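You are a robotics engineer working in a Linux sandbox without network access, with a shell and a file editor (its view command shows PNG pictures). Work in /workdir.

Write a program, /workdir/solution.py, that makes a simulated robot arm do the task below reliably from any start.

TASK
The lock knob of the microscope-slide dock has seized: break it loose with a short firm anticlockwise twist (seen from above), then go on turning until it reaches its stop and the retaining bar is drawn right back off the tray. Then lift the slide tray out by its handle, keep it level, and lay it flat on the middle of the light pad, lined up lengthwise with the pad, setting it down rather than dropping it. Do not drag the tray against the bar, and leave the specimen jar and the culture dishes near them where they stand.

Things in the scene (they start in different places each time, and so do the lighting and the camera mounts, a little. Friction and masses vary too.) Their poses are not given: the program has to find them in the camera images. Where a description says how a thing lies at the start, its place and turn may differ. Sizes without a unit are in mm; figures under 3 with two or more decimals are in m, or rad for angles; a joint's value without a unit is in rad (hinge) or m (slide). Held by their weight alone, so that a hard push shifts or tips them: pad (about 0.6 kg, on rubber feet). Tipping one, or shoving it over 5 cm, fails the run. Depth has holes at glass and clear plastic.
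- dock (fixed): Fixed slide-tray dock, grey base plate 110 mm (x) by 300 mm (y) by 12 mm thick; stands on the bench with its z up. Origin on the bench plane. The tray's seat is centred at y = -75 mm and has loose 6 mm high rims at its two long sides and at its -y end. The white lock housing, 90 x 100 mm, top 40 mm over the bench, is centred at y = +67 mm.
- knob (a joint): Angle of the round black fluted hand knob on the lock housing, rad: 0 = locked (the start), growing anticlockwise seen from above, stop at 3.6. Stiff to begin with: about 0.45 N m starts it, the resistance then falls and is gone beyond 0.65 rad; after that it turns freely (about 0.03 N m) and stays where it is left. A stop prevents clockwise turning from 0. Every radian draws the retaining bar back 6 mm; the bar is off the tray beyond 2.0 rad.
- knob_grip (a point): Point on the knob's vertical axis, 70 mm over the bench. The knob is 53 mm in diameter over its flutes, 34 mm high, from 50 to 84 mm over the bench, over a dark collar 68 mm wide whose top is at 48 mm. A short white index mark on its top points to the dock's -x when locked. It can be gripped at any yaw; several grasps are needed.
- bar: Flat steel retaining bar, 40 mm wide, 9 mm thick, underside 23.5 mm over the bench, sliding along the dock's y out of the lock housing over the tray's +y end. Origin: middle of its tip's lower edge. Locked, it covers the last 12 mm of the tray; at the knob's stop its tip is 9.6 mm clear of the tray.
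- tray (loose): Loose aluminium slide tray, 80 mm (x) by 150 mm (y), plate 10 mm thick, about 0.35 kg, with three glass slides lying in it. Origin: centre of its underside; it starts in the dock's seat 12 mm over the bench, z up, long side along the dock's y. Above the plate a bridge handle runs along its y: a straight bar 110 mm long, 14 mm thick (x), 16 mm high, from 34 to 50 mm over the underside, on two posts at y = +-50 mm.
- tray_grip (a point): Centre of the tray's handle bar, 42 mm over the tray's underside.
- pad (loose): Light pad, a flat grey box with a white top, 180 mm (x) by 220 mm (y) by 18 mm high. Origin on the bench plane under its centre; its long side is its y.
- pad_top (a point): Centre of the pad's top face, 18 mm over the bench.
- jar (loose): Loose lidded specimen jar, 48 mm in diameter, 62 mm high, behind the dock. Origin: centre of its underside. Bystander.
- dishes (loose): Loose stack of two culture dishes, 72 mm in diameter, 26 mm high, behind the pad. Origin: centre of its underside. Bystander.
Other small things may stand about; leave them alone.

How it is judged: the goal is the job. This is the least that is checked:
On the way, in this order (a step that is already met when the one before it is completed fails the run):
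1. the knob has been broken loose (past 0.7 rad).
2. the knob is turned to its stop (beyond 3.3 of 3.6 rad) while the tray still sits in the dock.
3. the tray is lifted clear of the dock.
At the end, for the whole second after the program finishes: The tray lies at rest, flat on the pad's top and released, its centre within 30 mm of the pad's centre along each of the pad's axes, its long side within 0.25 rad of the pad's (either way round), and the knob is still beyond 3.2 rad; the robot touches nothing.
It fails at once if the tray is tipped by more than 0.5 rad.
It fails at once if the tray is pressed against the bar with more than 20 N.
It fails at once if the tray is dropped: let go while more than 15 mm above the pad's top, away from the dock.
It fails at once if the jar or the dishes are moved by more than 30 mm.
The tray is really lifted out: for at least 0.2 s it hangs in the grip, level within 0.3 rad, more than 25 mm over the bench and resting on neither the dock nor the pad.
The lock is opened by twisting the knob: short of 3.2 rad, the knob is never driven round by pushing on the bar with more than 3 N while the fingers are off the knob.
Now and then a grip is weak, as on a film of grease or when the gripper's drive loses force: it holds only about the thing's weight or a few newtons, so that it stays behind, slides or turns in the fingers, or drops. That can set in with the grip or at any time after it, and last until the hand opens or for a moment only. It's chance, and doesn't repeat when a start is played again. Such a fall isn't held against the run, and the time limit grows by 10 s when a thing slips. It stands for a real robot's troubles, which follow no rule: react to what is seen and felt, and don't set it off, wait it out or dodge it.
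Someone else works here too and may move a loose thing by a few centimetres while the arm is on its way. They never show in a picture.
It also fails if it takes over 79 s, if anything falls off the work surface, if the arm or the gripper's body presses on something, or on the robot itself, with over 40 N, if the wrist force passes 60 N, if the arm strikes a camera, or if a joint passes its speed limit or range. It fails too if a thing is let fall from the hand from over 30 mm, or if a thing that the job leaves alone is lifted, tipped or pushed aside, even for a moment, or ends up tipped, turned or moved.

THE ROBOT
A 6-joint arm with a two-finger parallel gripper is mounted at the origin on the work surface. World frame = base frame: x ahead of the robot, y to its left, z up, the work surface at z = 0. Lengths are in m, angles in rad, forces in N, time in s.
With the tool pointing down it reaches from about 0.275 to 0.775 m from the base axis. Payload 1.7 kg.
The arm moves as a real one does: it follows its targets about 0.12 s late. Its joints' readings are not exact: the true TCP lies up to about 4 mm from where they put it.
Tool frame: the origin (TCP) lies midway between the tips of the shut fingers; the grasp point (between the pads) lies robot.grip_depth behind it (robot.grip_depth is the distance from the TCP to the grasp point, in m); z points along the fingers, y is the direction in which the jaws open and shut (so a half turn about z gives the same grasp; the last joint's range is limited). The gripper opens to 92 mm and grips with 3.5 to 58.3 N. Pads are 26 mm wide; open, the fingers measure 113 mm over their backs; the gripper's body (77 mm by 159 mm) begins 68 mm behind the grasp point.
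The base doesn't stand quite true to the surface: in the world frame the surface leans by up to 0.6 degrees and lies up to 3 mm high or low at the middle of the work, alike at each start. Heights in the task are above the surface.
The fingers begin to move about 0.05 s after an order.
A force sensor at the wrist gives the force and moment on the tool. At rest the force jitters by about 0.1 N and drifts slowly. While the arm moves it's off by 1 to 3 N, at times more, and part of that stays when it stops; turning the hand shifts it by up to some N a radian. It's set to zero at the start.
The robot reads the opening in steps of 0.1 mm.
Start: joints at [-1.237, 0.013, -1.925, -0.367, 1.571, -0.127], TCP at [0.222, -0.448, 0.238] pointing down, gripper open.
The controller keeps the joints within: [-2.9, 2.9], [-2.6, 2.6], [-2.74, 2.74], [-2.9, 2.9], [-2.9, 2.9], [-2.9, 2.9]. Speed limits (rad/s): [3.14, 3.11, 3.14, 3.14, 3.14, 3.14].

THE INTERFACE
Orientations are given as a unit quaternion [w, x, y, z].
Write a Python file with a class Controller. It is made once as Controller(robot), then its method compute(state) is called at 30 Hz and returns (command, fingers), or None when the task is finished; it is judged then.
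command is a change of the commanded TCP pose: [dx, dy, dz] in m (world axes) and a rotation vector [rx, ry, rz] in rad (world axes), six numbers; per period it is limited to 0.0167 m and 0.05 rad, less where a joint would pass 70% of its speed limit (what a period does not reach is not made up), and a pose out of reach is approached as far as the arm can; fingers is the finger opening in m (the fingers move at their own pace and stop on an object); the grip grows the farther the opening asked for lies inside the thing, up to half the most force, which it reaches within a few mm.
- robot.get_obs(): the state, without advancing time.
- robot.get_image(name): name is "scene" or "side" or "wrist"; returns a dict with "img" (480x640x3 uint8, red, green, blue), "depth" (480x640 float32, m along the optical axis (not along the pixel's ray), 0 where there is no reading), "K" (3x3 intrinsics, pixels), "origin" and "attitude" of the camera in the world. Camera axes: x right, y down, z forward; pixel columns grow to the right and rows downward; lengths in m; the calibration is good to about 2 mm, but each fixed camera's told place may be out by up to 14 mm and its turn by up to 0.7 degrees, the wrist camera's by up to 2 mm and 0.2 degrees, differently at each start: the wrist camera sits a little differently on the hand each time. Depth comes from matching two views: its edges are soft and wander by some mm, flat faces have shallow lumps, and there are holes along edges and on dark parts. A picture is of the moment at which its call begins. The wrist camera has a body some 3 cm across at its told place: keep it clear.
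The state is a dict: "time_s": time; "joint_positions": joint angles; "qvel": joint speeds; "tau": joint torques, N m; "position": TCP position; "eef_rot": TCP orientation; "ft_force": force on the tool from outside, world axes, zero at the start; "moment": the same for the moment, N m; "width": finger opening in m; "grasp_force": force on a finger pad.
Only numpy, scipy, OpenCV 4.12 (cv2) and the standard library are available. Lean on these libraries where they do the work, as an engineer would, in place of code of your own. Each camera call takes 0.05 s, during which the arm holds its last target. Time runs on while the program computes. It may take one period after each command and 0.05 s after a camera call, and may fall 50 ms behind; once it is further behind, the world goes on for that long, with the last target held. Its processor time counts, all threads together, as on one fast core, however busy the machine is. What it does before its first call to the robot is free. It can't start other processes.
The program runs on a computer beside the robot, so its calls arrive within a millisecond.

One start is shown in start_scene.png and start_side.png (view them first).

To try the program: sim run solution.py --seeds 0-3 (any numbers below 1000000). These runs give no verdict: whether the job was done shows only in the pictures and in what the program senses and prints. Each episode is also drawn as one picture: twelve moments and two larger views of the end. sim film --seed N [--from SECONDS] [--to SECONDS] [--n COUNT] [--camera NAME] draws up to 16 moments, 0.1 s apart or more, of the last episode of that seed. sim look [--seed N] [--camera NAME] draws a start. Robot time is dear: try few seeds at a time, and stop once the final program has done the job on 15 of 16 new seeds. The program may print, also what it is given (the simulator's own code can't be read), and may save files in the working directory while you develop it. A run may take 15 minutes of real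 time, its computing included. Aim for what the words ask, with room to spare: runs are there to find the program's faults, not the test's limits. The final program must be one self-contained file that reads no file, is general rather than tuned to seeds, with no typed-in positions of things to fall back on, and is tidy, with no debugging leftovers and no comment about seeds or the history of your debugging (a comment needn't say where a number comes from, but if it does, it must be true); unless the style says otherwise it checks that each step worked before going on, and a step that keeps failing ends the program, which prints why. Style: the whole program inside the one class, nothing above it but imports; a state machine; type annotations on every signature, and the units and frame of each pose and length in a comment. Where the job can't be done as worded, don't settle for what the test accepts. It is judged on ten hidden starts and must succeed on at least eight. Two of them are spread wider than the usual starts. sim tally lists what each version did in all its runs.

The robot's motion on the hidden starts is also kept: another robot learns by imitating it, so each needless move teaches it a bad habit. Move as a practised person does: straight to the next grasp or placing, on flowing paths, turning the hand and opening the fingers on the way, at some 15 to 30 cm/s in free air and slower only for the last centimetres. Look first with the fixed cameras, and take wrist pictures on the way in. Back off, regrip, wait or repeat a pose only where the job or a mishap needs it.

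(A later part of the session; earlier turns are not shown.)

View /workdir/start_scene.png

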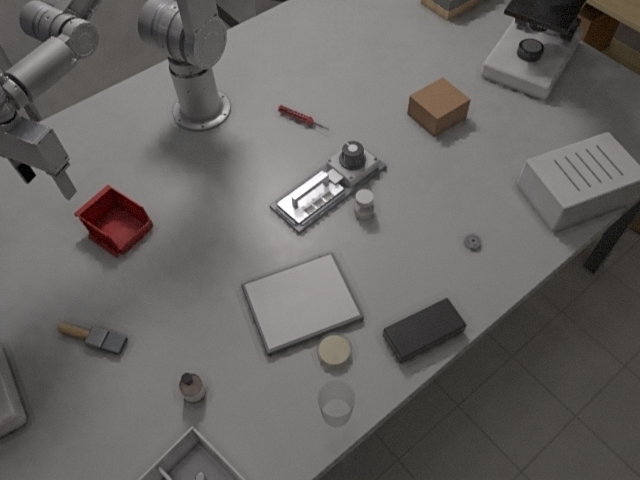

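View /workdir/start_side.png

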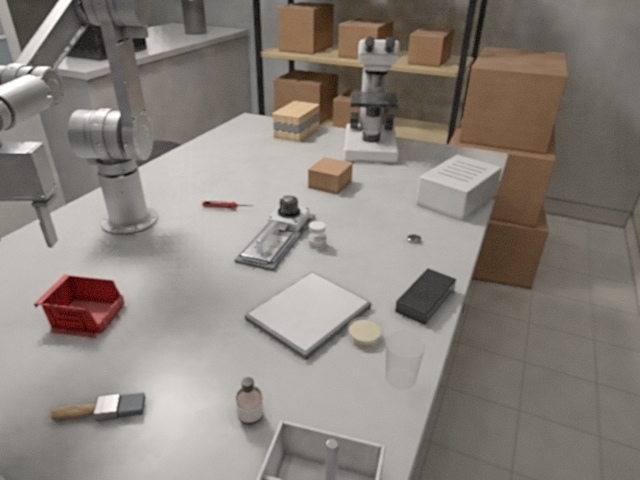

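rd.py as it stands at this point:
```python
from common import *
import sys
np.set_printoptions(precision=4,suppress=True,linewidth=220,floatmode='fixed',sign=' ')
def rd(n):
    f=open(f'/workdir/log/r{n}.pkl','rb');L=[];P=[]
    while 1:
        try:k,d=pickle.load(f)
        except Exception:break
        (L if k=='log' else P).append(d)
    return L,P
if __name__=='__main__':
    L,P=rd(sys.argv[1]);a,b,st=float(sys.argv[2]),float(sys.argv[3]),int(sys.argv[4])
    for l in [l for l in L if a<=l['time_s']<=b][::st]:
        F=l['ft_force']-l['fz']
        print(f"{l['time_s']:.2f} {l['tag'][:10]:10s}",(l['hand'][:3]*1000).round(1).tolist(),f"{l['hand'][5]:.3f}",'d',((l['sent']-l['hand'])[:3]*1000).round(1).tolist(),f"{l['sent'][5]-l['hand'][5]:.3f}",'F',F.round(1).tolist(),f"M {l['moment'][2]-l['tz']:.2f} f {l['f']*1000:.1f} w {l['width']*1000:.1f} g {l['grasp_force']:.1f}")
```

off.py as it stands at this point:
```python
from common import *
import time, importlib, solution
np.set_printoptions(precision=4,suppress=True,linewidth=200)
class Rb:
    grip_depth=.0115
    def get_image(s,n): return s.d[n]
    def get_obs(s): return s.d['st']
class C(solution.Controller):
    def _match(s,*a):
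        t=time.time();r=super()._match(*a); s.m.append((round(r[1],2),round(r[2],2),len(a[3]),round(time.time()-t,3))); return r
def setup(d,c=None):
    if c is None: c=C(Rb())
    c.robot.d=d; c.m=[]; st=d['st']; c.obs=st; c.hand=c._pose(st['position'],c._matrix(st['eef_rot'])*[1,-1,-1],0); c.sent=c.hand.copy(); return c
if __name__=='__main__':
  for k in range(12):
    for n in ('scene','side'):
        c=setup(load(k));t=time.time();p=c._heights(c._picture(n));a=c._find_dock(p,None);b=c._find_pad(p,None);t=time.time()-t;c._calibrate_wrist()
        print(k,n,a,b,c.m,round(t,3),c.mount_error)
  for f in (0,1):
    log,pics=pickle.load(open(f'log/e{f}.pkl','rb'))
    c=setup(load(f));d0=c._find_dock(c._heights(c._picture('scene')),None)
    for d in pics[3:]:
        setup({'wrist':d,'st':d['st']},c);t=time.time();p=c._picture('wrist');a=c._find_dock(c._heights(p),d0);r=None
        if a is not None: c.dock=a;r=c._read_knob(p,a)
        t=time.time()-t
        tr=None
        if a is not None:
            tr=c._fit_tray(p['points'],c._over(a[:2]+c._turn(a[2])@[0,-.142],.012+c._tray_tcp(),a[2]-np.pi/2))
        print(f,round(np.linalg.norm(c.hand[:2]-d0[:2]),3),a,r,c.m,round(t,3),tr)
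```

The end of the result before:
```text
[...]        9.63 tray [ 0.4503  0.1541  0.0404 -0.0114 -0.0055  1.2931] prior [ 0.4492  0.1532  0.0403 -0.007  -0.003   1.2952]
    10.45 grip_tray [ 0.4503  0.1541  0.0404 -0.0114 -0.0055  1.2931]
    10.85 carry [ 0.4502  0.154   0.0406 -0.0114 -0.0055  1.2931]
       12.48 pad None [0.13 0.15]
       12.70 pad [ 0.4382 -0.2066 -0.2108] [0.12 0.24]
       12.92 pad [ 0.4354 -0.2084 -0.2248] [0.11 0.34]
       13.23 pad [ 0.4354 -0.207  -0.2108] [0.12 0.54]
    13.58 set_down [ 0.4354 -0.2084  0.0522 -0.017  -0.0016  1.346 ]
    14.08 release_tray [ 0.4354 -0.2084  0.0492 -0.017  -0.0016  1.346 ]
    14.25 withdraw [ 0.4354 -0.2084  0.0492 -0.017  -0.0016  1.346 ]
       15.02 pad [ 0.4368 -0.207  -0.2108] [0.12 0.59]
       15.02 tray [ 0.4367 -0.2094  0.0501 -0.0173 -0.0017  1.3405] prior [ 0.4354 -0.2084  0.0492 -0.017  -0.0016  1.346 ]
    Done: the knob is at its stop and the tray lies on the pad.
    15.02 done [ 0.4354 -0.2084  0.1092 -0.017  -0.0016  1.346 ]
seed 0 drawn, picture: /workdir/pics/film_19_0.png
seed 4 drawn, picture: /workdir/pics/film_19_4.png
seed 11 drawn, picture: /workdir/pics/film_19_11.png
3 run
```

```bash
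cd /workdir; python3 rd.py 5 4.2 8.9 2;  python3 rd.py 4 4.0 4.8 1; python3 rd.py 5 10.8 14.3 3; cat > off3.py <<'E'
from off import *
for k in range(12):
  for n in ('scene','side'):
    c=setup(load(k));p=c._heights(c._picture(n));g=c._height_map(p)
    m=cv2.morphologyEx((g>0.07).astype(np.uint8),cv2.MORPH_CLOSE,np.ones((3,3),np.uint8))
    N,lab,st,cen=cv2.connectedComponentsWithStats(m);o=[]
    for i in range(1,N):
        if st[i,4]<20: continue
        r=c._match(g,c.DOCK,.015,c._cells((lab==i)&(abs(g-.084)<.012),None,0)[:900],np.arange(-np.pi,np.pi,.2))
        o.append((round(r[1],2),round(r[2],2),int(st[i,4])))
    print(k,n,sorted(o)[:5])
E
python3 off3.py
```

View /workdir/pics/film_19_11.png

```text
4.20 reach_knob [488.0, 292.3, 59.1] -2.255 d [1.8, 1.9, -2.6] 0.000 F [-1.4, 0.7, -1.0] M -0.00 f 63.0 w 67.3 g 0.0
4.27 reach_knob [488.5, 292.9, 57.0] -2.255 d [1.3, 1.3, -0.6] 0.000 F [-0.8, 0.9, -0.5] M -0.00 f 63.0 w 64.0 g 0.0
4.33 grip_knob  [489.1, 293.3, 56.4] -2.255 d [0.7, 0.9, -0.0] -0.000 F [0.3, -0.6, 0.6] M -0.02 f 57.0 w 63.3 g 0.0
4.40 grip_knob  [489.6, 293.6, 56.7] -2.255 d [0.2, 0.6, -0.3] -0.000 F [0.4, -0.2, 1.2] M -0.02 f 57.0 w 62.0 g 0.0
4.47 grip_knob  [489.8, 293.7, 57.0] -2.255 d [0.0, 0.5, -0.5] -0.000 F [0.3, -0.1, 1.1] M -0.01 f 55.0 w 58.2 g 0.0
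4.53 grip_knob  [489.9, 293.8, 57.0] -2.255 d [-0.0, 0.4, -0.5] -0.000 F [0.3, -0.1, 1.1] M -0.01 f 53.0 w 56.4 g 0.0
4.60 grip_knob  [489.9, 293.8, 57.1] -2.255 d [-0.0, 0.3, -0.5] -0.000 F [0.2, -0.1, 1.1] M -0.01 f 51.0 w 54.4 g 0.0
4.67 grip_knob  [489.9, 293.9, 57.1] -2.255 d [-0.1, 0.3, -0.5] -0.000 F [0.3, -0.1, 1.0] M -0.01 f 49.0 w 52.5 g 0.2
4.73 turn_knob  [490.0, 293.8, 57.1] -2.255 d [-0.1, 0.2, -0.6] 0.001 F [2.6, -3.5, -1.0] M 0.01 f 44.0 w 51.6 g 29.1
4.80 turn_knob  [490.0, 293.8, 57.1] -2.255 d [-0.0, 0.1, -0.6] 0.009 F [2.6, -3.4, -0.9] M -0.00 f 44.0 w 51.6 g 29.1
4.87 turn_knob  [490.0, 293.8, 57.1] -2.254 d [0.1, 0.0, -0.6] 0.030 F [2.5, -3.4, -0.9] M -0.04 f 44.0 w 51.6 g 29.1
4.93 turn_knob  [490.0, 293.8, 57.1] -2.244 d [0.2, -0.1, -0.7] 0.058 F [1.7, -3.1, -0.6] M -0.04 f 44.0 w 51.6 g 29.1
5.00 turn_knob  [490.0, 293.8, 57.1] -2.222 d [0.2, -0.2, -0.7] 0.089 F [-0.5, -3.4, 0.3] M -0.20 f 44.0 w 51.6 g 29.1
5.07 turn_knob  [490.0, 293.9, 57.1] -2.189 d [0.2, -0.4, -0.6] 0.114 F [-3.7, -2.7, 1.6] M -0.59 f 44.0 w 51.6 g 29.1
5.13 turn_knob  [489.9, 294.0, 57.1] -2.142 d [0.0, -0.6, -0.5] 0.127 F [-7.1, -3.1, 4.3] M -0.57 f 44.0 w 51.6 g 29.1
5.20 turn_knob  [489.8, 294.1, 57.1] -2.087 d [-0.2, -0.9, -0.2] 0.132 F [-11.0, -4.8, 6.3] M -0.51 f 44.0 w 51.6 g 29.1
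5.27 turn_knob  [489.7, 294.2, 57.0] -2.029 d [-0.5, -1.1, 0.1] 0.134 F [-13.6, -6.2, 12.1] M -0.43 f 44.0 w 51.6 g 29.1
5.33 turn_knob  [489.5, 294.3, 57.0] -1.969 d [-0.9, -1.4, 0.7] 0.134 F [-16.5, -5.7, 16.9] M -0.33 f 44.0 w 51.6 g 29.1
5.40 turn_knob  [489.3, 294.3, 57.0] -1.909 d [-1.2, -1.5, 1.2] 0.134 F [-11.1, -2.8, 13.3] M -0.20 f 44.0 w 51.6 g 29.1
5.47 turn_knob  [489.0, 294.2, 57.1] -1.849 d [-0.9, -1.4, 1.1] 0.134 F [2.1, 4.6, -2.1] M -0.05 f 44.0 w 51.6 g 29.1
5.58 turn_knob  [488.8, 294.2, 57.2] -1.753 d [-0.5, -1.2, 1.0] 0.137 F [5.7, 6.9, -5.4] M 0.12 f 44.0 w 51.6 g 29.1
5.65 turn_knob  [488.6, 294.3, 57.2] -1.701 d [-0.2, -1.0, 0.8] 0.182 F [2.5, 4.9, -3.3] M 0.18 f 44.0 w 51.6 g 29.1
5.72 turn_knob  [488.5, 294.3, 57.1] -1.625 d [-0.2, -1.1, 0.9] 0.183 F [-2.8, -0.5, 1.4] M 0.04 f 44.0 w 51.6 g 29.1
5.78 turn_knob  [488.4, 294.4, 57.1] -1.543 d [-0.3, -1.2, 1.1] 0.182 F [-9.8, -3.5, 7.5] M -0.09 f 44.0 w 51.6 g 29.1
5.85 turn_knob  [488.2, 294.4, 57.1] -1.461 d [-0.5, -1.4, 1.5] 0.184 F [-11.0, -5.2, 10.5] M -0.11 f 44.0 w 51.6 g 29.1
5.92 turn_knob  [487.9, 294.3, 57.1] -1.379 d [-0.4, -1.3, 1.6] 0.185 F [-4.4, 0.2, 3.5] M -0.09 f 44.0 w 51.6 g 29.1
5.98 turn_knob  [487.7, 294.2, 57.2] -1.296 d [-0.2, -1.2, 1.5] 0.186 F [-1.2, 1.9, -1.6] M -0.06 f 44.0 w 51.6 g 29.1
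6.05 turn_knob  [487.5, 294.1, 57.2] -1.213 d [-0.0, -1.1, 1.5] 0.186 F [-1.0, 0.9, -1.5] M -0.07 f 44.0 w 51.6 g 29.1
6.12 turn_knob  [487.3, 294.1, 57.1] -1.130 d [0.0, -1.0, 1.6] 0.186 F [-4.0, -0.7, 3.4] M -0.08 f 44.0 w 51.6 g 29.1
6.18 turn_knob  [487.1, 294.0, 57.1] -1.047 d [0.0, -1.0, 1.8] 0.186 F [-6.9, -1.8, 5.0] M -0.08 f 44.0 w 51.6 g 29.1
6.25 turn_knob  [486.9, 293.9, 57.1] -0.963 d [0.0, -0.9, 1.9] 0.186 F [-5.7, -2.5, 3.4] M -0.08 f 44.0 w 51.6 g 29.1
6.32 turn_knob  [486.7, 293.7, 57.1] -0.880 d [0.1, -0.9, 2.0] 0.186 F [-3.7, -1.8, 1.5] M -0.08 f 44.0 w 51.6 g 29.1
6.38 turn_knob  [486.6, 293.6, 57.1] -0.797 d [0.2, -0.8, 2.0] 0.186 F [-2.8, -2.1, 0.2] M -0.07 f 44.0 w 51.6 g 29.1
6.45 turn_knob  [486.4, 293.4, 57.1] -0.713 d [0.2, -0.7, 2.0] 0.186 F [-2.9, -2.3, 0.6] M -0.07 f 44.0 w 51.6 g 29.1
6.52 turn_knob  [486.3, 293.3, 57.1] -0.630 d [0.3, -0.6, 2.0] 0.194 F [-2.9, -2.8, 1.4] M -0.07 f 44.0 w 51.6 g 29.1
6.63 turn_knob  [486.1, 293.0, 57.1] -0.512 d [0.3, -0.4, 2.1] 0.173 F [-2.9, -3.4, 2.2] M -0.08 f 44.0 w 51.6 g 29.1
6.70 turn_knob  [486.0, 292.8, 57.1] -0.441 d [0.3, -0.4, 2.2] 0.200 F [-3.2, -5.2, 2.3] M -0.08 f 44.0 w 51.6 g 29.1
6.77 turn_knob  [485.9, 292.6, 57.1] -0.354 d [0.3, -0.4, 2.3] 0.202 F [-2.0, -5.4, 2.5] M -0.08 f 44.0 w 51.6 g 29.1
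6.83 turn_knob  [485.8, 292.4, 57.2] -0.263 d [0.4, -0.4, 2.3] 0.194 F [0.2, -5.8, 0.7] M -0.07 f 44.0 w 51.6 g 29.1
6.90 turn_knob  [485.8, 292.2, 57.2] -0.174 d [0.5, -0.4, 2.3] 0.189 F [2.5, -8.3, 0.6] M -0.06 f 44.0 w 51.6 g 29.1
6.97 turn_knob  [485.7, 292.0, 57.2] -0.089 d [0.7, -0.5, 2.3] 0.187 F [3.8, -9.5, 0.0] M -0.06 f 44.0 w 51.6 g 29.1
7.03 turn_knob  [485.7, 291.8, 57.2] -0.004 d [0.8, -0.6, 2.3] 0.186 F [2.8, -9.9, 0.3] M -0.07 f 44.0 w 51.6 g 29.1
7.10 turn_knob  [485.7, 291.5, 57.2] 0.080 d [0.9, -0.8, 2.3] 0.185 F [2.2, -11.3, 0.5] M -0.06 f 44.0 w 51.6 g 29.1
7.17 turn_knob  [485.8, 291.3, 57.2] 0.163 d [0.9, -0.9, 2.3] 0.185 F [1.6, -9.5, -0.0] M -0.07 f 44.0 w 51.6 g 29.1
7.23 turn_knob  [485.8, 291.1, 57.2] 0.247 d [1.0, -0.9, 2.2] 0.184 F [3.4, -8.4, -1.1] M -0.06 f 44.0 w 51.6 g 29.1
7.30 turn_knob  [485.9, 290.9, 57.2] 0.331 d [1.0, -1.0, 2.2] 0.184 F [3.3, -8.9, -1.8] M -0.06 f 44.0 w 51.6 g 29.1
7.37 turn_knob  [486.0, 290.6, 57.2] 0.414 d [1.0, -1.0, 2.1] 0.184 F [3.2, -6.9, -3.0] M -0.07 f 44.0 w 51.6 g 29.1
7.43 turn_knob  [486.1, 290.4, 57.2] 0.498 d [1.0, -1.0, 2.0] 0.184 F [1.6, -7.4, -1.1] M -0.06 f 44.0 w 51.6 g 29.1
7.50 turn_knob  [486.2, 290.2, 57.2] 0.581 d [0.9, -1.1, 2.0] 0.184 F [2.1, -6.2, -1.2] M -0.07 f 44.0 w 51.6 g 29.1
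7.62 turn_knob  [486.4, 289.9, 57.2] 0.713 d [0.8, -0.9, 1.9] 0.150 F [4.0, -5.5, -2.7] M -0.05 f 44.0 w 51.6 g 29.1
7.68 turn_knob  [486.5, 289.8, 57.2] 0.774 d [0.8, -0.9, 1.8] 0.186 F [5.5, -5.2, -2.8] M -0.06 f 44.0 w 51.6 g 29.1
7.75 turn_knob  [486.6, 289.7, 57.2] 0.854 d [0.9, -1.0, 1.7] 0.205 F [8.2, -4.5, -5.7] M -0.07 f 44.0 w 51.6 g 29.1
7.82 turn_knob  [486.8, 289.5, 57.3] 0.945 d [1.2, -0.9, 1.4] 0.212 F [11.2, -2.8, -8.7] M -0.06 f 44.0 w 51.6 g 29.1
7.88 turn_knob  [487.0, 289.3, 57.3] 1.040 d [1.5, -0.8, 0.8] 0.196 F [13.8, -0.9, -13.8] M -0.06 f 44.0 w 51.6 g 29.1
7.95 turn_knob  [487.2, 289.2, 57.4] 1.133 d [1.9, -0.6, 0.2] 0.143 F [17.3, 3.3, -19.2] M -0.05 f 44.0 w 51.6 g 29.1
8.02 turn_knob  [487.4, 289.1, 57.3] 1.207 d [2.2, -0.5, -0.4] 0.093 F [15.7, 1.9, -15.9] M -0.06 f 44.0 w 51.6 g 29.1
8.08 turn_knob  [487.7, 289.2, 57.2] 1.257 d [2.1, -0.7, -0.4] 0.054 F [1.3, -5.8, 0.5] M -0.04 f 44.0 w 51.6 g 29.1
8.15 turn_knob  [487.8, 289.2, 57.1] 1.287 d [1.8, -1.1, -0.0] 0.031 F [-6.8, -10.4, 9.7] M -0.03 f 44.0 w 51.6 g 29.1
8.22 turn_knob  [487.9, 289.2, 57.1] 1.306 d [1.5, -1.4, 0.3] 0.021 F [-7.3, -9.8, 10.2] M -0.03 f 44.0 w 51.6 g 29.1
8.28 turn_knob  [487.9, 289.2, 57.1] 1.318 d [1.2, -1.7, 0.6] 0.017 F [-6.3, -9.7, 9.5] M -0.03 f 44.0 w 51.6 g 29.1
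8.35 turn_knob  [487.9, 289.2, 57.1] 1.328 d [1.0, -2.0, 0.9] 0.015 F [-6.5, -8.5, 8.7] M -0.04 f 44.0 w 51.6 g 29.1
8.42 turn_knob  [487.9, 289.2, 57.1] 1.336 d [0.8, -2.2, 1.2] 0.015 F [-6.5, -7.7, 8.7] M -0.02 f 44.0 w 51.6 g 29.1
8.48 turn_knob  [488.0, 289.2, 57.1] 1.345 d [0.5, -2.4, 1.5] 0.014 F [-5.6, -6.6, 7.9] M -0.03 f 44.0 w 51.6 g 29.1
8.55 release_kn [487.9, 289.1, 57.2] 1.350 d [0.6, -2.3, 1.4] 0.009 F [4.4, 3.0, -4.5] M -0.43 f 72.0 w 51.6 g 29.1
8.62 release_kn [487.8, 289.1, 57.3] 1.358 d [0.7, -2.3, 1.4] 0.001 F [4.4, 4.9, -3.2] M 0.42 f 72.0 w 52.6 g 0.0
8.73 reach_tray [487.8, 288.9, 58.1] 1.362 d [0.7, -2.1, 1.2] -0.003 F [0.0, -0.0, 0.1] M -0.00 f 72.0 w 69.2 g 0.0
8.80 reach_tray [488.0, 288.4, 58.6] 1.362 d [0.4, -1.4, 3.2] -0.003 F [0.1, -0.4, 0.4] M -0.01 f 72.0 w 71.3 g 0.0
8.87 reach_tray [488.5, 288.1, 59.8] 1.361 d [-0.1, -0.8, 7.3] -0.002 F [0.8, -0.4, 0.5] M 0.00 f 72.0 w 71.8 g 0.0
4.00 reach_knob [659.1, 136.6, 59.2] -2.275 d [1.7, 1.2, -1.9] -0.000 F [-0.1, 1.2, -0.6] M -0.01 f 63.0 w 65.1 g 0.0
4.03 reach_knob [659.4, 136.9, 58.2] -2.275 d [1.4, 0.9, -1.0] -0.000 F [0.2, 1.7, -0.9] M -0.01 f 63.0 w 64.0 g 0.0
4.07 grip_knob  [659.7, 137.1, 57.6] -2.275 d [1.1, 0.7, -0.4] -0.000 F [0.0, 0.0, 0.0] M 0.00 f 63.0 w 63.5 g 0.0
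4.10 grip_knob  [660.0, 137.3, 57.3] -2.275 d [0.8, 0.5, -0.1] -0.000 F [0.3, -0.3, 0.2] M -0.01 f 57.0 w 63.3 g 0.0
4.13 grip_knob  [660.2, 137.4, 57.3] -2.275 d [0.6, 0.4, -0.1] -0.000 F [0.3, -0.6, 0.5] M 0.00 f 57.0 w 63.2 g 0.0
4.17 grip_knob  [660.4, 137.4, 57.4] -2.275 d [0.4, 0.3, -0.2] -0.000 F [0.0, -0.9, 0.9] M -0.00 f 57.0 w 62.0 g 0.0
4.20 grip_knob  [660.6, 137.5, 57.6] -2.275 d [0.2, 0.3, -0.3] -0.000 F [0.3, -0.5, 0.8] M 0.00 f 56.0 w 59.5 g 0.0
4.23 grip_knob  [660.7, 137.5, 57.7] -2.275 d [0.1, 0.3, -0.4] -0.000 F [0.5, -0.5, 0.8] M -0.01 f 55.0 w 58.2 g 0.0
4.27 grip_knob  [660.8, 137.5, 57.8] -2.275 d [0.0, 0.3, -0.5] -0.000 F [0.3, -0.4, 0.6] M 0.01 f 54.0 w 57.4 g 0.0
4.30 grip_knob  [660.8, 137.5, 57.8] -2.275 d [0.0, 0.2, -0.5] -0.000 F [0.3, -0.4, 0.6] M -0.00 f 53.0 w 56.4 g 0.0
4.33 grip_knob  [660.8, 137.5, 57.8] -2.275 d [-0.0, 0.2, -0.5] -0.000 F [0.3, -0.3, 0.7] M 0.01 f 52.0 w 55.4 g 0.0
4.37 grip_knob  [660.9, 137.5, 57.8] -2.275 d [-0.0, 0.2, -0.5] -0.000 F [0.3, -0.5, 0.7] M -0.01 f 51.0 w 54.4 g 0.0
4.40 grip_knob  [660.9, 137.5, 57.8] -2.275 d [-0.0, 0.2, -0.5] -0.000 F [0.3, -0.5, 0.9] M 0.00 f 50.0 w 53.4 g 0.0
4.43 grip_knob  [660.9, 137.5, 57.8] -2.275 d [-0.1, 0.2, -0.5] -0.000 F [-3.1, 1.0, 2.1] M 0.01 f 49.0 w 52.5 g 2.1
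4.47 grip_knob  [660.8, 137.8, 57.8] -2.274 d [-0.2, -0.1, -0.4] -0.000 F [-11.6, -1.0, 5.6] M 0.12 f 49.0 w 51.6 g 29.3
4.50 grip_knob  [660.8, 137.8, 57.8] -2.274 d [-0.3, -0.1, -0.3] -0.000 F [-10.9, -2.6, 5.5] M 0.12 f 49.0 w 51.6 g 29.2
4.53 grip_knob  [660.8, 137.8, 57.8] -2.274 d [-0.5, -0.2, -0.2] -0.000 F [-10.9, -2.6, 5.7] M 0.11 f 49.0 w 51.6 g 29.2
4.57 grip_knob  [660.8, 137.8, 57.8] -2.274 d [-0.7, -0.2, -0.1] -0.000 F [-10.9, -2.6, 5.6] M 0.11 f 49.0 w 51.6 g 29.2
4.60 grip_knob  [660.8, 137.8, 57.8] -2.274 d [-0.9, -0.3, 0.0] -0.000 F [-10.9, -2.6, 5.6] M 0.11 f 49.0 w 51.6 g 29.2
4.63 grip_knob  [660.8, 137.8, 57.8] -2.274 d [-1.1, -0.3, 0.1] -0.000 F [-10.8, -2.6, 5.8] M 0.12 f 49.0 w 51.6 g 29.2
4.67 turn_knob  [660.7, 137.8, 57.8] -2.274 d [-1.2, -0.3, 0.2] -0.000 F [-9.1, -2.4, 6.5] M 0.12 f 44.0 w 51.6 g 29.2
4.70 turn_knob  [660.7, 137.8, 57.8] -2.274 d [-1.3, -0.4, 0.4] 0.001 F [-7.3, -2.3, 7.6] M 0.12 f 44.0 w 51.6 g 29.2
4.73 turn_knob  [660.7, 137.8, 57.8] -2.274 d [-1.4, -0.4, 0.5] 0.003 F [-7.2, -2.1, 8.0] M 0.12 f 44.0 w 51.6 g 29.2
4.77 turn_knob  [660.7, 137.8, 57.8] -2.274 d [-1.5, -0.4, 0.7] 0.009 F [-6.8, -2.2, 8.7] M 0.13 f 44.0 w 51.6 g 29.2
4.80 turn_knob  [660.7, 137.8, 57.8] -2.274 d [-1.6, -0.5, 0.7] 0.018 F [-4.4, -2.0, 6.5] M 0.13 f 44.0 w 51.6 g 29.2
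10.82 grip_tray  [450.6, 154.0, 41.7] 1.293 d [-0.4, 0.0, -1.1] -0.000 F [-0.7, -0.2, 1.1] M 0.00 f 11.0 w 14.4 g 0.4
10.92 carry      [450.7, 154.0, 41.6] 1.293 d [-0.5, -0.0, -0.7] -0.000 F [0.2, 0.1, -0.5] M 0.01 f 5.0 w 13.8 g 29.1
11.02 carry      [450.7, 154.0, 41.6] 1.293 d [-0.5, -0.0, 1.7] -0.000 F [0.2, 0.1, -0.5] M -0.01 f 5.0 w 13.8 g 29.2
11.12 carry      [450.4, 154.0, 41.6] 1.293 d [-0.2, 0.1, 8.4] -0.000 F [2.2, 0.5, -2.0] M 0.00 f 5.0 w 13.8 g 29.2
11.22 carry      [448.1, 153.4, 43.5] 1.294 d [2.1, 0.6, 18.1] -0.000 F [1.1, 0.0, -7.1] M 0.01 f 5.0 w 13.8 g 29.2
11.32 carry      [447.4, 153.3, 52.6] 1.294 d [2.8, 0.7, 23.9] -0.000 F [1.5, 0.4, -6.6] M 0.01 f 5.0 w 13.8 g 29.1
11.42 carry      [446.5, 153.1, 65.4] 1.294 d [3.6, -0.2, 26.3] -0.000 F [-0.7, 0.1, -7.3] M 0.01 f 5.0 w 13.8 g 29.1
11.52 carry      [447.1, 152.6, 81.0] 1.294 d [2.4, -7.4, 21.9] 0.000 F [0.9, 1.2, -6.3] M 0.00 f 5.0 w 13.8 g 29.2
11.62 carry      [448.0, 148.4, 95.6] 1.296 d [0.2, -21.3, 12.2] 0.001 F [0.6, 1.6, -6.4] M 0.00 f 5.0 w 13.8 g 29.2
11.72 carry      [449.6, 135.9, 106.1] 1.300 d [-3.3, -33.5, 2.4] 0.001 F [2.8, 0.7, -4.9] M 0.01 f 5.0 w 13.8 g 29.1
11.82 carry      [448.0, 114.4, 108.9] 1.302 d [-3.7, -37.9, -0.6] 0.002 F [2.8, -0.2, -5.1] M 0.01 f 5.0 w 13.8 g 29.2
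11.92 carry      [444.4, 88.9, 107.5] 1.305 d [-2.0, -38.4, 0.0] 0.003 F [0.4, 0.9, -6.1] M 0.01 f 5.0 w 13.8 g 29.1
12.02 carry      [441.8, 63.0, 106.4] 1.307 d [-1.5, -38.3, -0.4] 0.004 F [2.0, 1.3, -5.2] M 0.01 f 5.0 w 13.8 g 29.1
12.12 carry      [440.1, 37.1, 105.5] 1.311 d [-1.6, -38.3, -1.2] 0.004 F [1.7, 1.3, -4.5] M 0.01 f 5.0 w 13.8 g 29.2
12.22 carry      [438.1, 11.2, 103.9] 1.314 d [-1.6, -38.3, -1.4] 0.004 F [0.6, 0.9, -6.3] M 0.02 f 5.0 w 13.8 g 29.2
12.32 carry      [436.1, -14.6, 102.5] 1.318 d [-1.6, -38.3, -1.8] 0.005 F [1.9, -0.0, -6.9] M 0.01 f 5.0 w 13.8 g 29.1
12.42 carry      [434.8, -40.5, 102.6] 1.322 d [-2.3, -38.3, -3.6] 0.005 F [0.8, 0.1, -5.9] M 0.00 f 5.0 w 13.8 g 29.2
12.57 carry      [430.4, -77.1, 99.2] 1.324 d [-0.6, -36.2, -2.5] 0.007 F [-0.0, -2.0, -6.9] M 0.01 f 5.0 w 13.8 g 29.2
12.67 carry      [428.3, -97.6, 97.2] 1.332 d [-0.4, -41.5, -2.3] 0.003 F [-0.5, 1.0, -7.9] M 0.01 f 5.0 w 13.8 g 29.2
12.82 carry      [426.0, -134.2, 95.0] 1.333 d [1.8, -43.8, -3.3] 0.010 F [1.4, 1.3, -5.4] M 0.00 f 5.0 w 13.8 g 29.2
12.92 carry      [425.2, -159.2, 93.3] 1.343 d [9.1, -42.0, -9.8] 0.012 F [-1.0, 0.0, -6.4] M 0.01 f 5.0 w 13.8 g 29.1
13.07 carry      [430.4, -193.0, 88.3] 1.348 d [6.5, -13.6, -15.3] 0.008 F [-0.4, -0.9, -5.0] M 0.01 f 5.0 w 13.8 g 29.1
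13.17 carry      [434.5, -203.4, 79.9] 1.352 d [1.7, -4.5, -15.7] -0.002 F [1.8, -0.3, -4.7] M 0.02 f 5.0 w 13.8 g 29.2
13.32 carry      [434.8, -207.2, 65.0] 1.350 d [0.6, -1.2, -8.5] -0.004 F [1.2, 0.3, -7.2] M -0.00 f 5.0 w 13.8 g 29.2
13.42 carry      [435.8, -208.5, 61.0] 1.349 d [-0.4, 0.1, -7.4] -0.003 F [1.7, 0.5, -6.2] M 0.01 f 5.0 w 13.8 g 29.1
13.52 carry      [435.6, -208.5, 56.5] 1.348 d [-0.2, 0.1, -4.1] -0.002 F [0.9, -0.4, -5.7] M 0.01 f 5.0 w 13.8 g 29.2
13.62 set_down   [435.3, -208.4, 53.7] 1.347 d [0.1, -0.0, -1.5] -0.001 F [-0.3, 0.3, -0.5] M 0.00 f 5.0 w 13.8 g 29.1
13.72 set_down   [435.4, -208.5, 53.0] 1.347 d [-0.0, 0.1, -1.0] -0.001 F [0.1, 0.1, 0.0] M -0.00 f 5.0 w 13.8 g 29.2
13.82 set_down   [435.6, -208.6, 53.1] 1.347 d [-0.2, 0.2, -1.6] -0.001 F [-0.1, 0.2, 0.1] M -0.00 f 5.0 w 13.8 g 29.1
13.92 set_down   [435.6, -208.6, 52.7] 1.347 d [-0.2, 0.2, -2.2] -0.001 F [0.3, 0.3, 0.0] M -0.01 f 5.0 w 13.8 g 29.2
14.02 set_down   [435.6, -208.6, 51.8] 1.346 d [-0.2, 0.2, -2.3] -0.000 F [0.3, 0.6, 0.3] M -0.01 f 5.0 w 13.8 g 29.1
14.12 release_tr [436.0, -208.8, 51.2] 1.346 d [-0.6, 0.4, -2.0] -0.000 F [1.3, -0.1, -0.5] M 0.01 f 44.0 w 13.8 g 29.2
14.22 release_tr [436.1, -209.0, 50.8] 1.346 d [-0.7, 0.6, -1.6] -0.000 F [6.5, -3.9, -8.9] M 0.01 f 44.0 w 19.6 g 0.0
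0 scene [(0.38, 0.87, 132), (0.54, 0.28, 29), (0.59, 0.99, 37), (0.64, 0.87, 543), (0.67, 0.65, 2460)]
0 side [(0.34, 0.59, 123), (0.48, 0.27, 260), (0.59, 0.96, 44), (0.64, 0.63, 470), (0.68, 0.45, 2109)]
1 scene [(0.35, 0.95, 140), (0.56, 0.78, 25), (0.66, 0.51, 2354), (0.66, 0.92, 599)]
1 side [(0.29, 0.84, 157), (0.54, 0.77, 35), (0.55, 0.71, 229), (0.66, 0.52, 2223), (0.67, 0.64, 429)]
2 scene [(0.37, 0.89, 178), (0.61, 0.98, 33), (0.65, 0.88, 613), (0.69, 0.55, 2248)]
2 side [(0.33, 0.61, 132), (0.55, 0.96, 44), (0.58, 0.53, 265), (0.67, 0.6, 214), (0.67, 0.89, 2139)]
3 scene [(0.34, 0.91, 139), (0.57, 0.76, 30), (0.6, 0.63, 31), (0.62, 0.73, 42), (0.63, 0.83, 539)]
3 side [(0.33, 0.79, 183), (0.53, 0.72, 33), (0.54, 0.66, 249), (0.62, 0.5, 458), (0.67, 0.5, 2218)]
4 scene [(0.36, 0.9, 182), (0.53, 0.98, 29), (0.54, 0.54, 20), (0.65, 0.57, 2450), (0.67, 0.97, 543)]
4 side [(0.31, 0.66, 127), (0.52, 0.95, 35), (0.58, 0.78, 242), (0.61, 0.46, 437), (0.65, 0.47, 2239)]
5 scene [(0.36, 0.94, 153), (0.54, 0.94, 36), (0.57, 0.28, 29), (0.62, 0.87, 376), (0.66, 0.57, 2502)]
5 side [(0.33, 0.82, 179), (0.55, 0.9, 34), (0.57, 0.56, 209), (0.66, 0.88, 2302)]
6 scene [(0.35, 0.9, 142), (0.53, 0.26, 28), (0.54, 0.99, 29), (0.66, 0.62, 2364), (0.66, 0.97, 393)]
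6 side [(0.32, 0.68, 149), (0.55, 0.96, 36), (0.58, 0.59, 215), (0.66, 0.31, 2150), (0.66, 0.66, 113)]
7 scene [(0.37, 0.86, 164), (0.49, 0.25, 24), (0.6, 0.98, 31), (0.65, 0.86, 559), (0.69, 0.57, 2433)]
7 side [(0.32, 0.57, 126), (0.46, 0.25, 241), (0.59, 0.95, 37), (0.64, 0.62, 329), (0.67, 0.5, 2237)]
8 scene [(0.36, 0.85, 164), (0.59, 0.98, 38), (0.63, 0.56, 28), (0.65, 0.59, 2354), (0.66, 0.96, 511)]
8 side [(0.32, 0.7, 125), (0.51, 0.96, 28), (0.58, 0.48, 234), (0.67, 0.68, 147), (0.68, 0.57, 2202)]
9 scene [(0.33, 0.92, 156), (0.53, 0.98, 32), (0.55, 0.47, 20), (0.63, 0.68, 35), (0.68, 0.99, 2318)]
9 side [(0.29, 0.81, 151), (0.5, 0.95, 43), (0.56, 0.71, 257), (0.61, 0.44, 463), (0.71, 0.96, 2157)]
10 scene [(0.41, 0.87, 150), (0.54, 0.98, 34), (0.61, 0.65, 27), (0.63, 0.87, 580), (0.67, 0.95, 2396)]
10 side [(0.35, 0.58, 132), (0.51, 0.96, 45), (0.58, 0.77, 241), (0.65, 0.44, 136), (0.65, 0.58, 2325)]
11 scene [(0.36, 0.88, 122), (0.58, 0.77, 28), (0.62, 0.93, 52), (0.67, 0.91, 484), (0.68, 0.87, 2281)]
11 side [(0.34, 0.64, 129), (0.52, 0.77, 37), (0.55, 0.73, 233), (0.57, 0.43, 394), (0.69, 0.95, 2136)]
```

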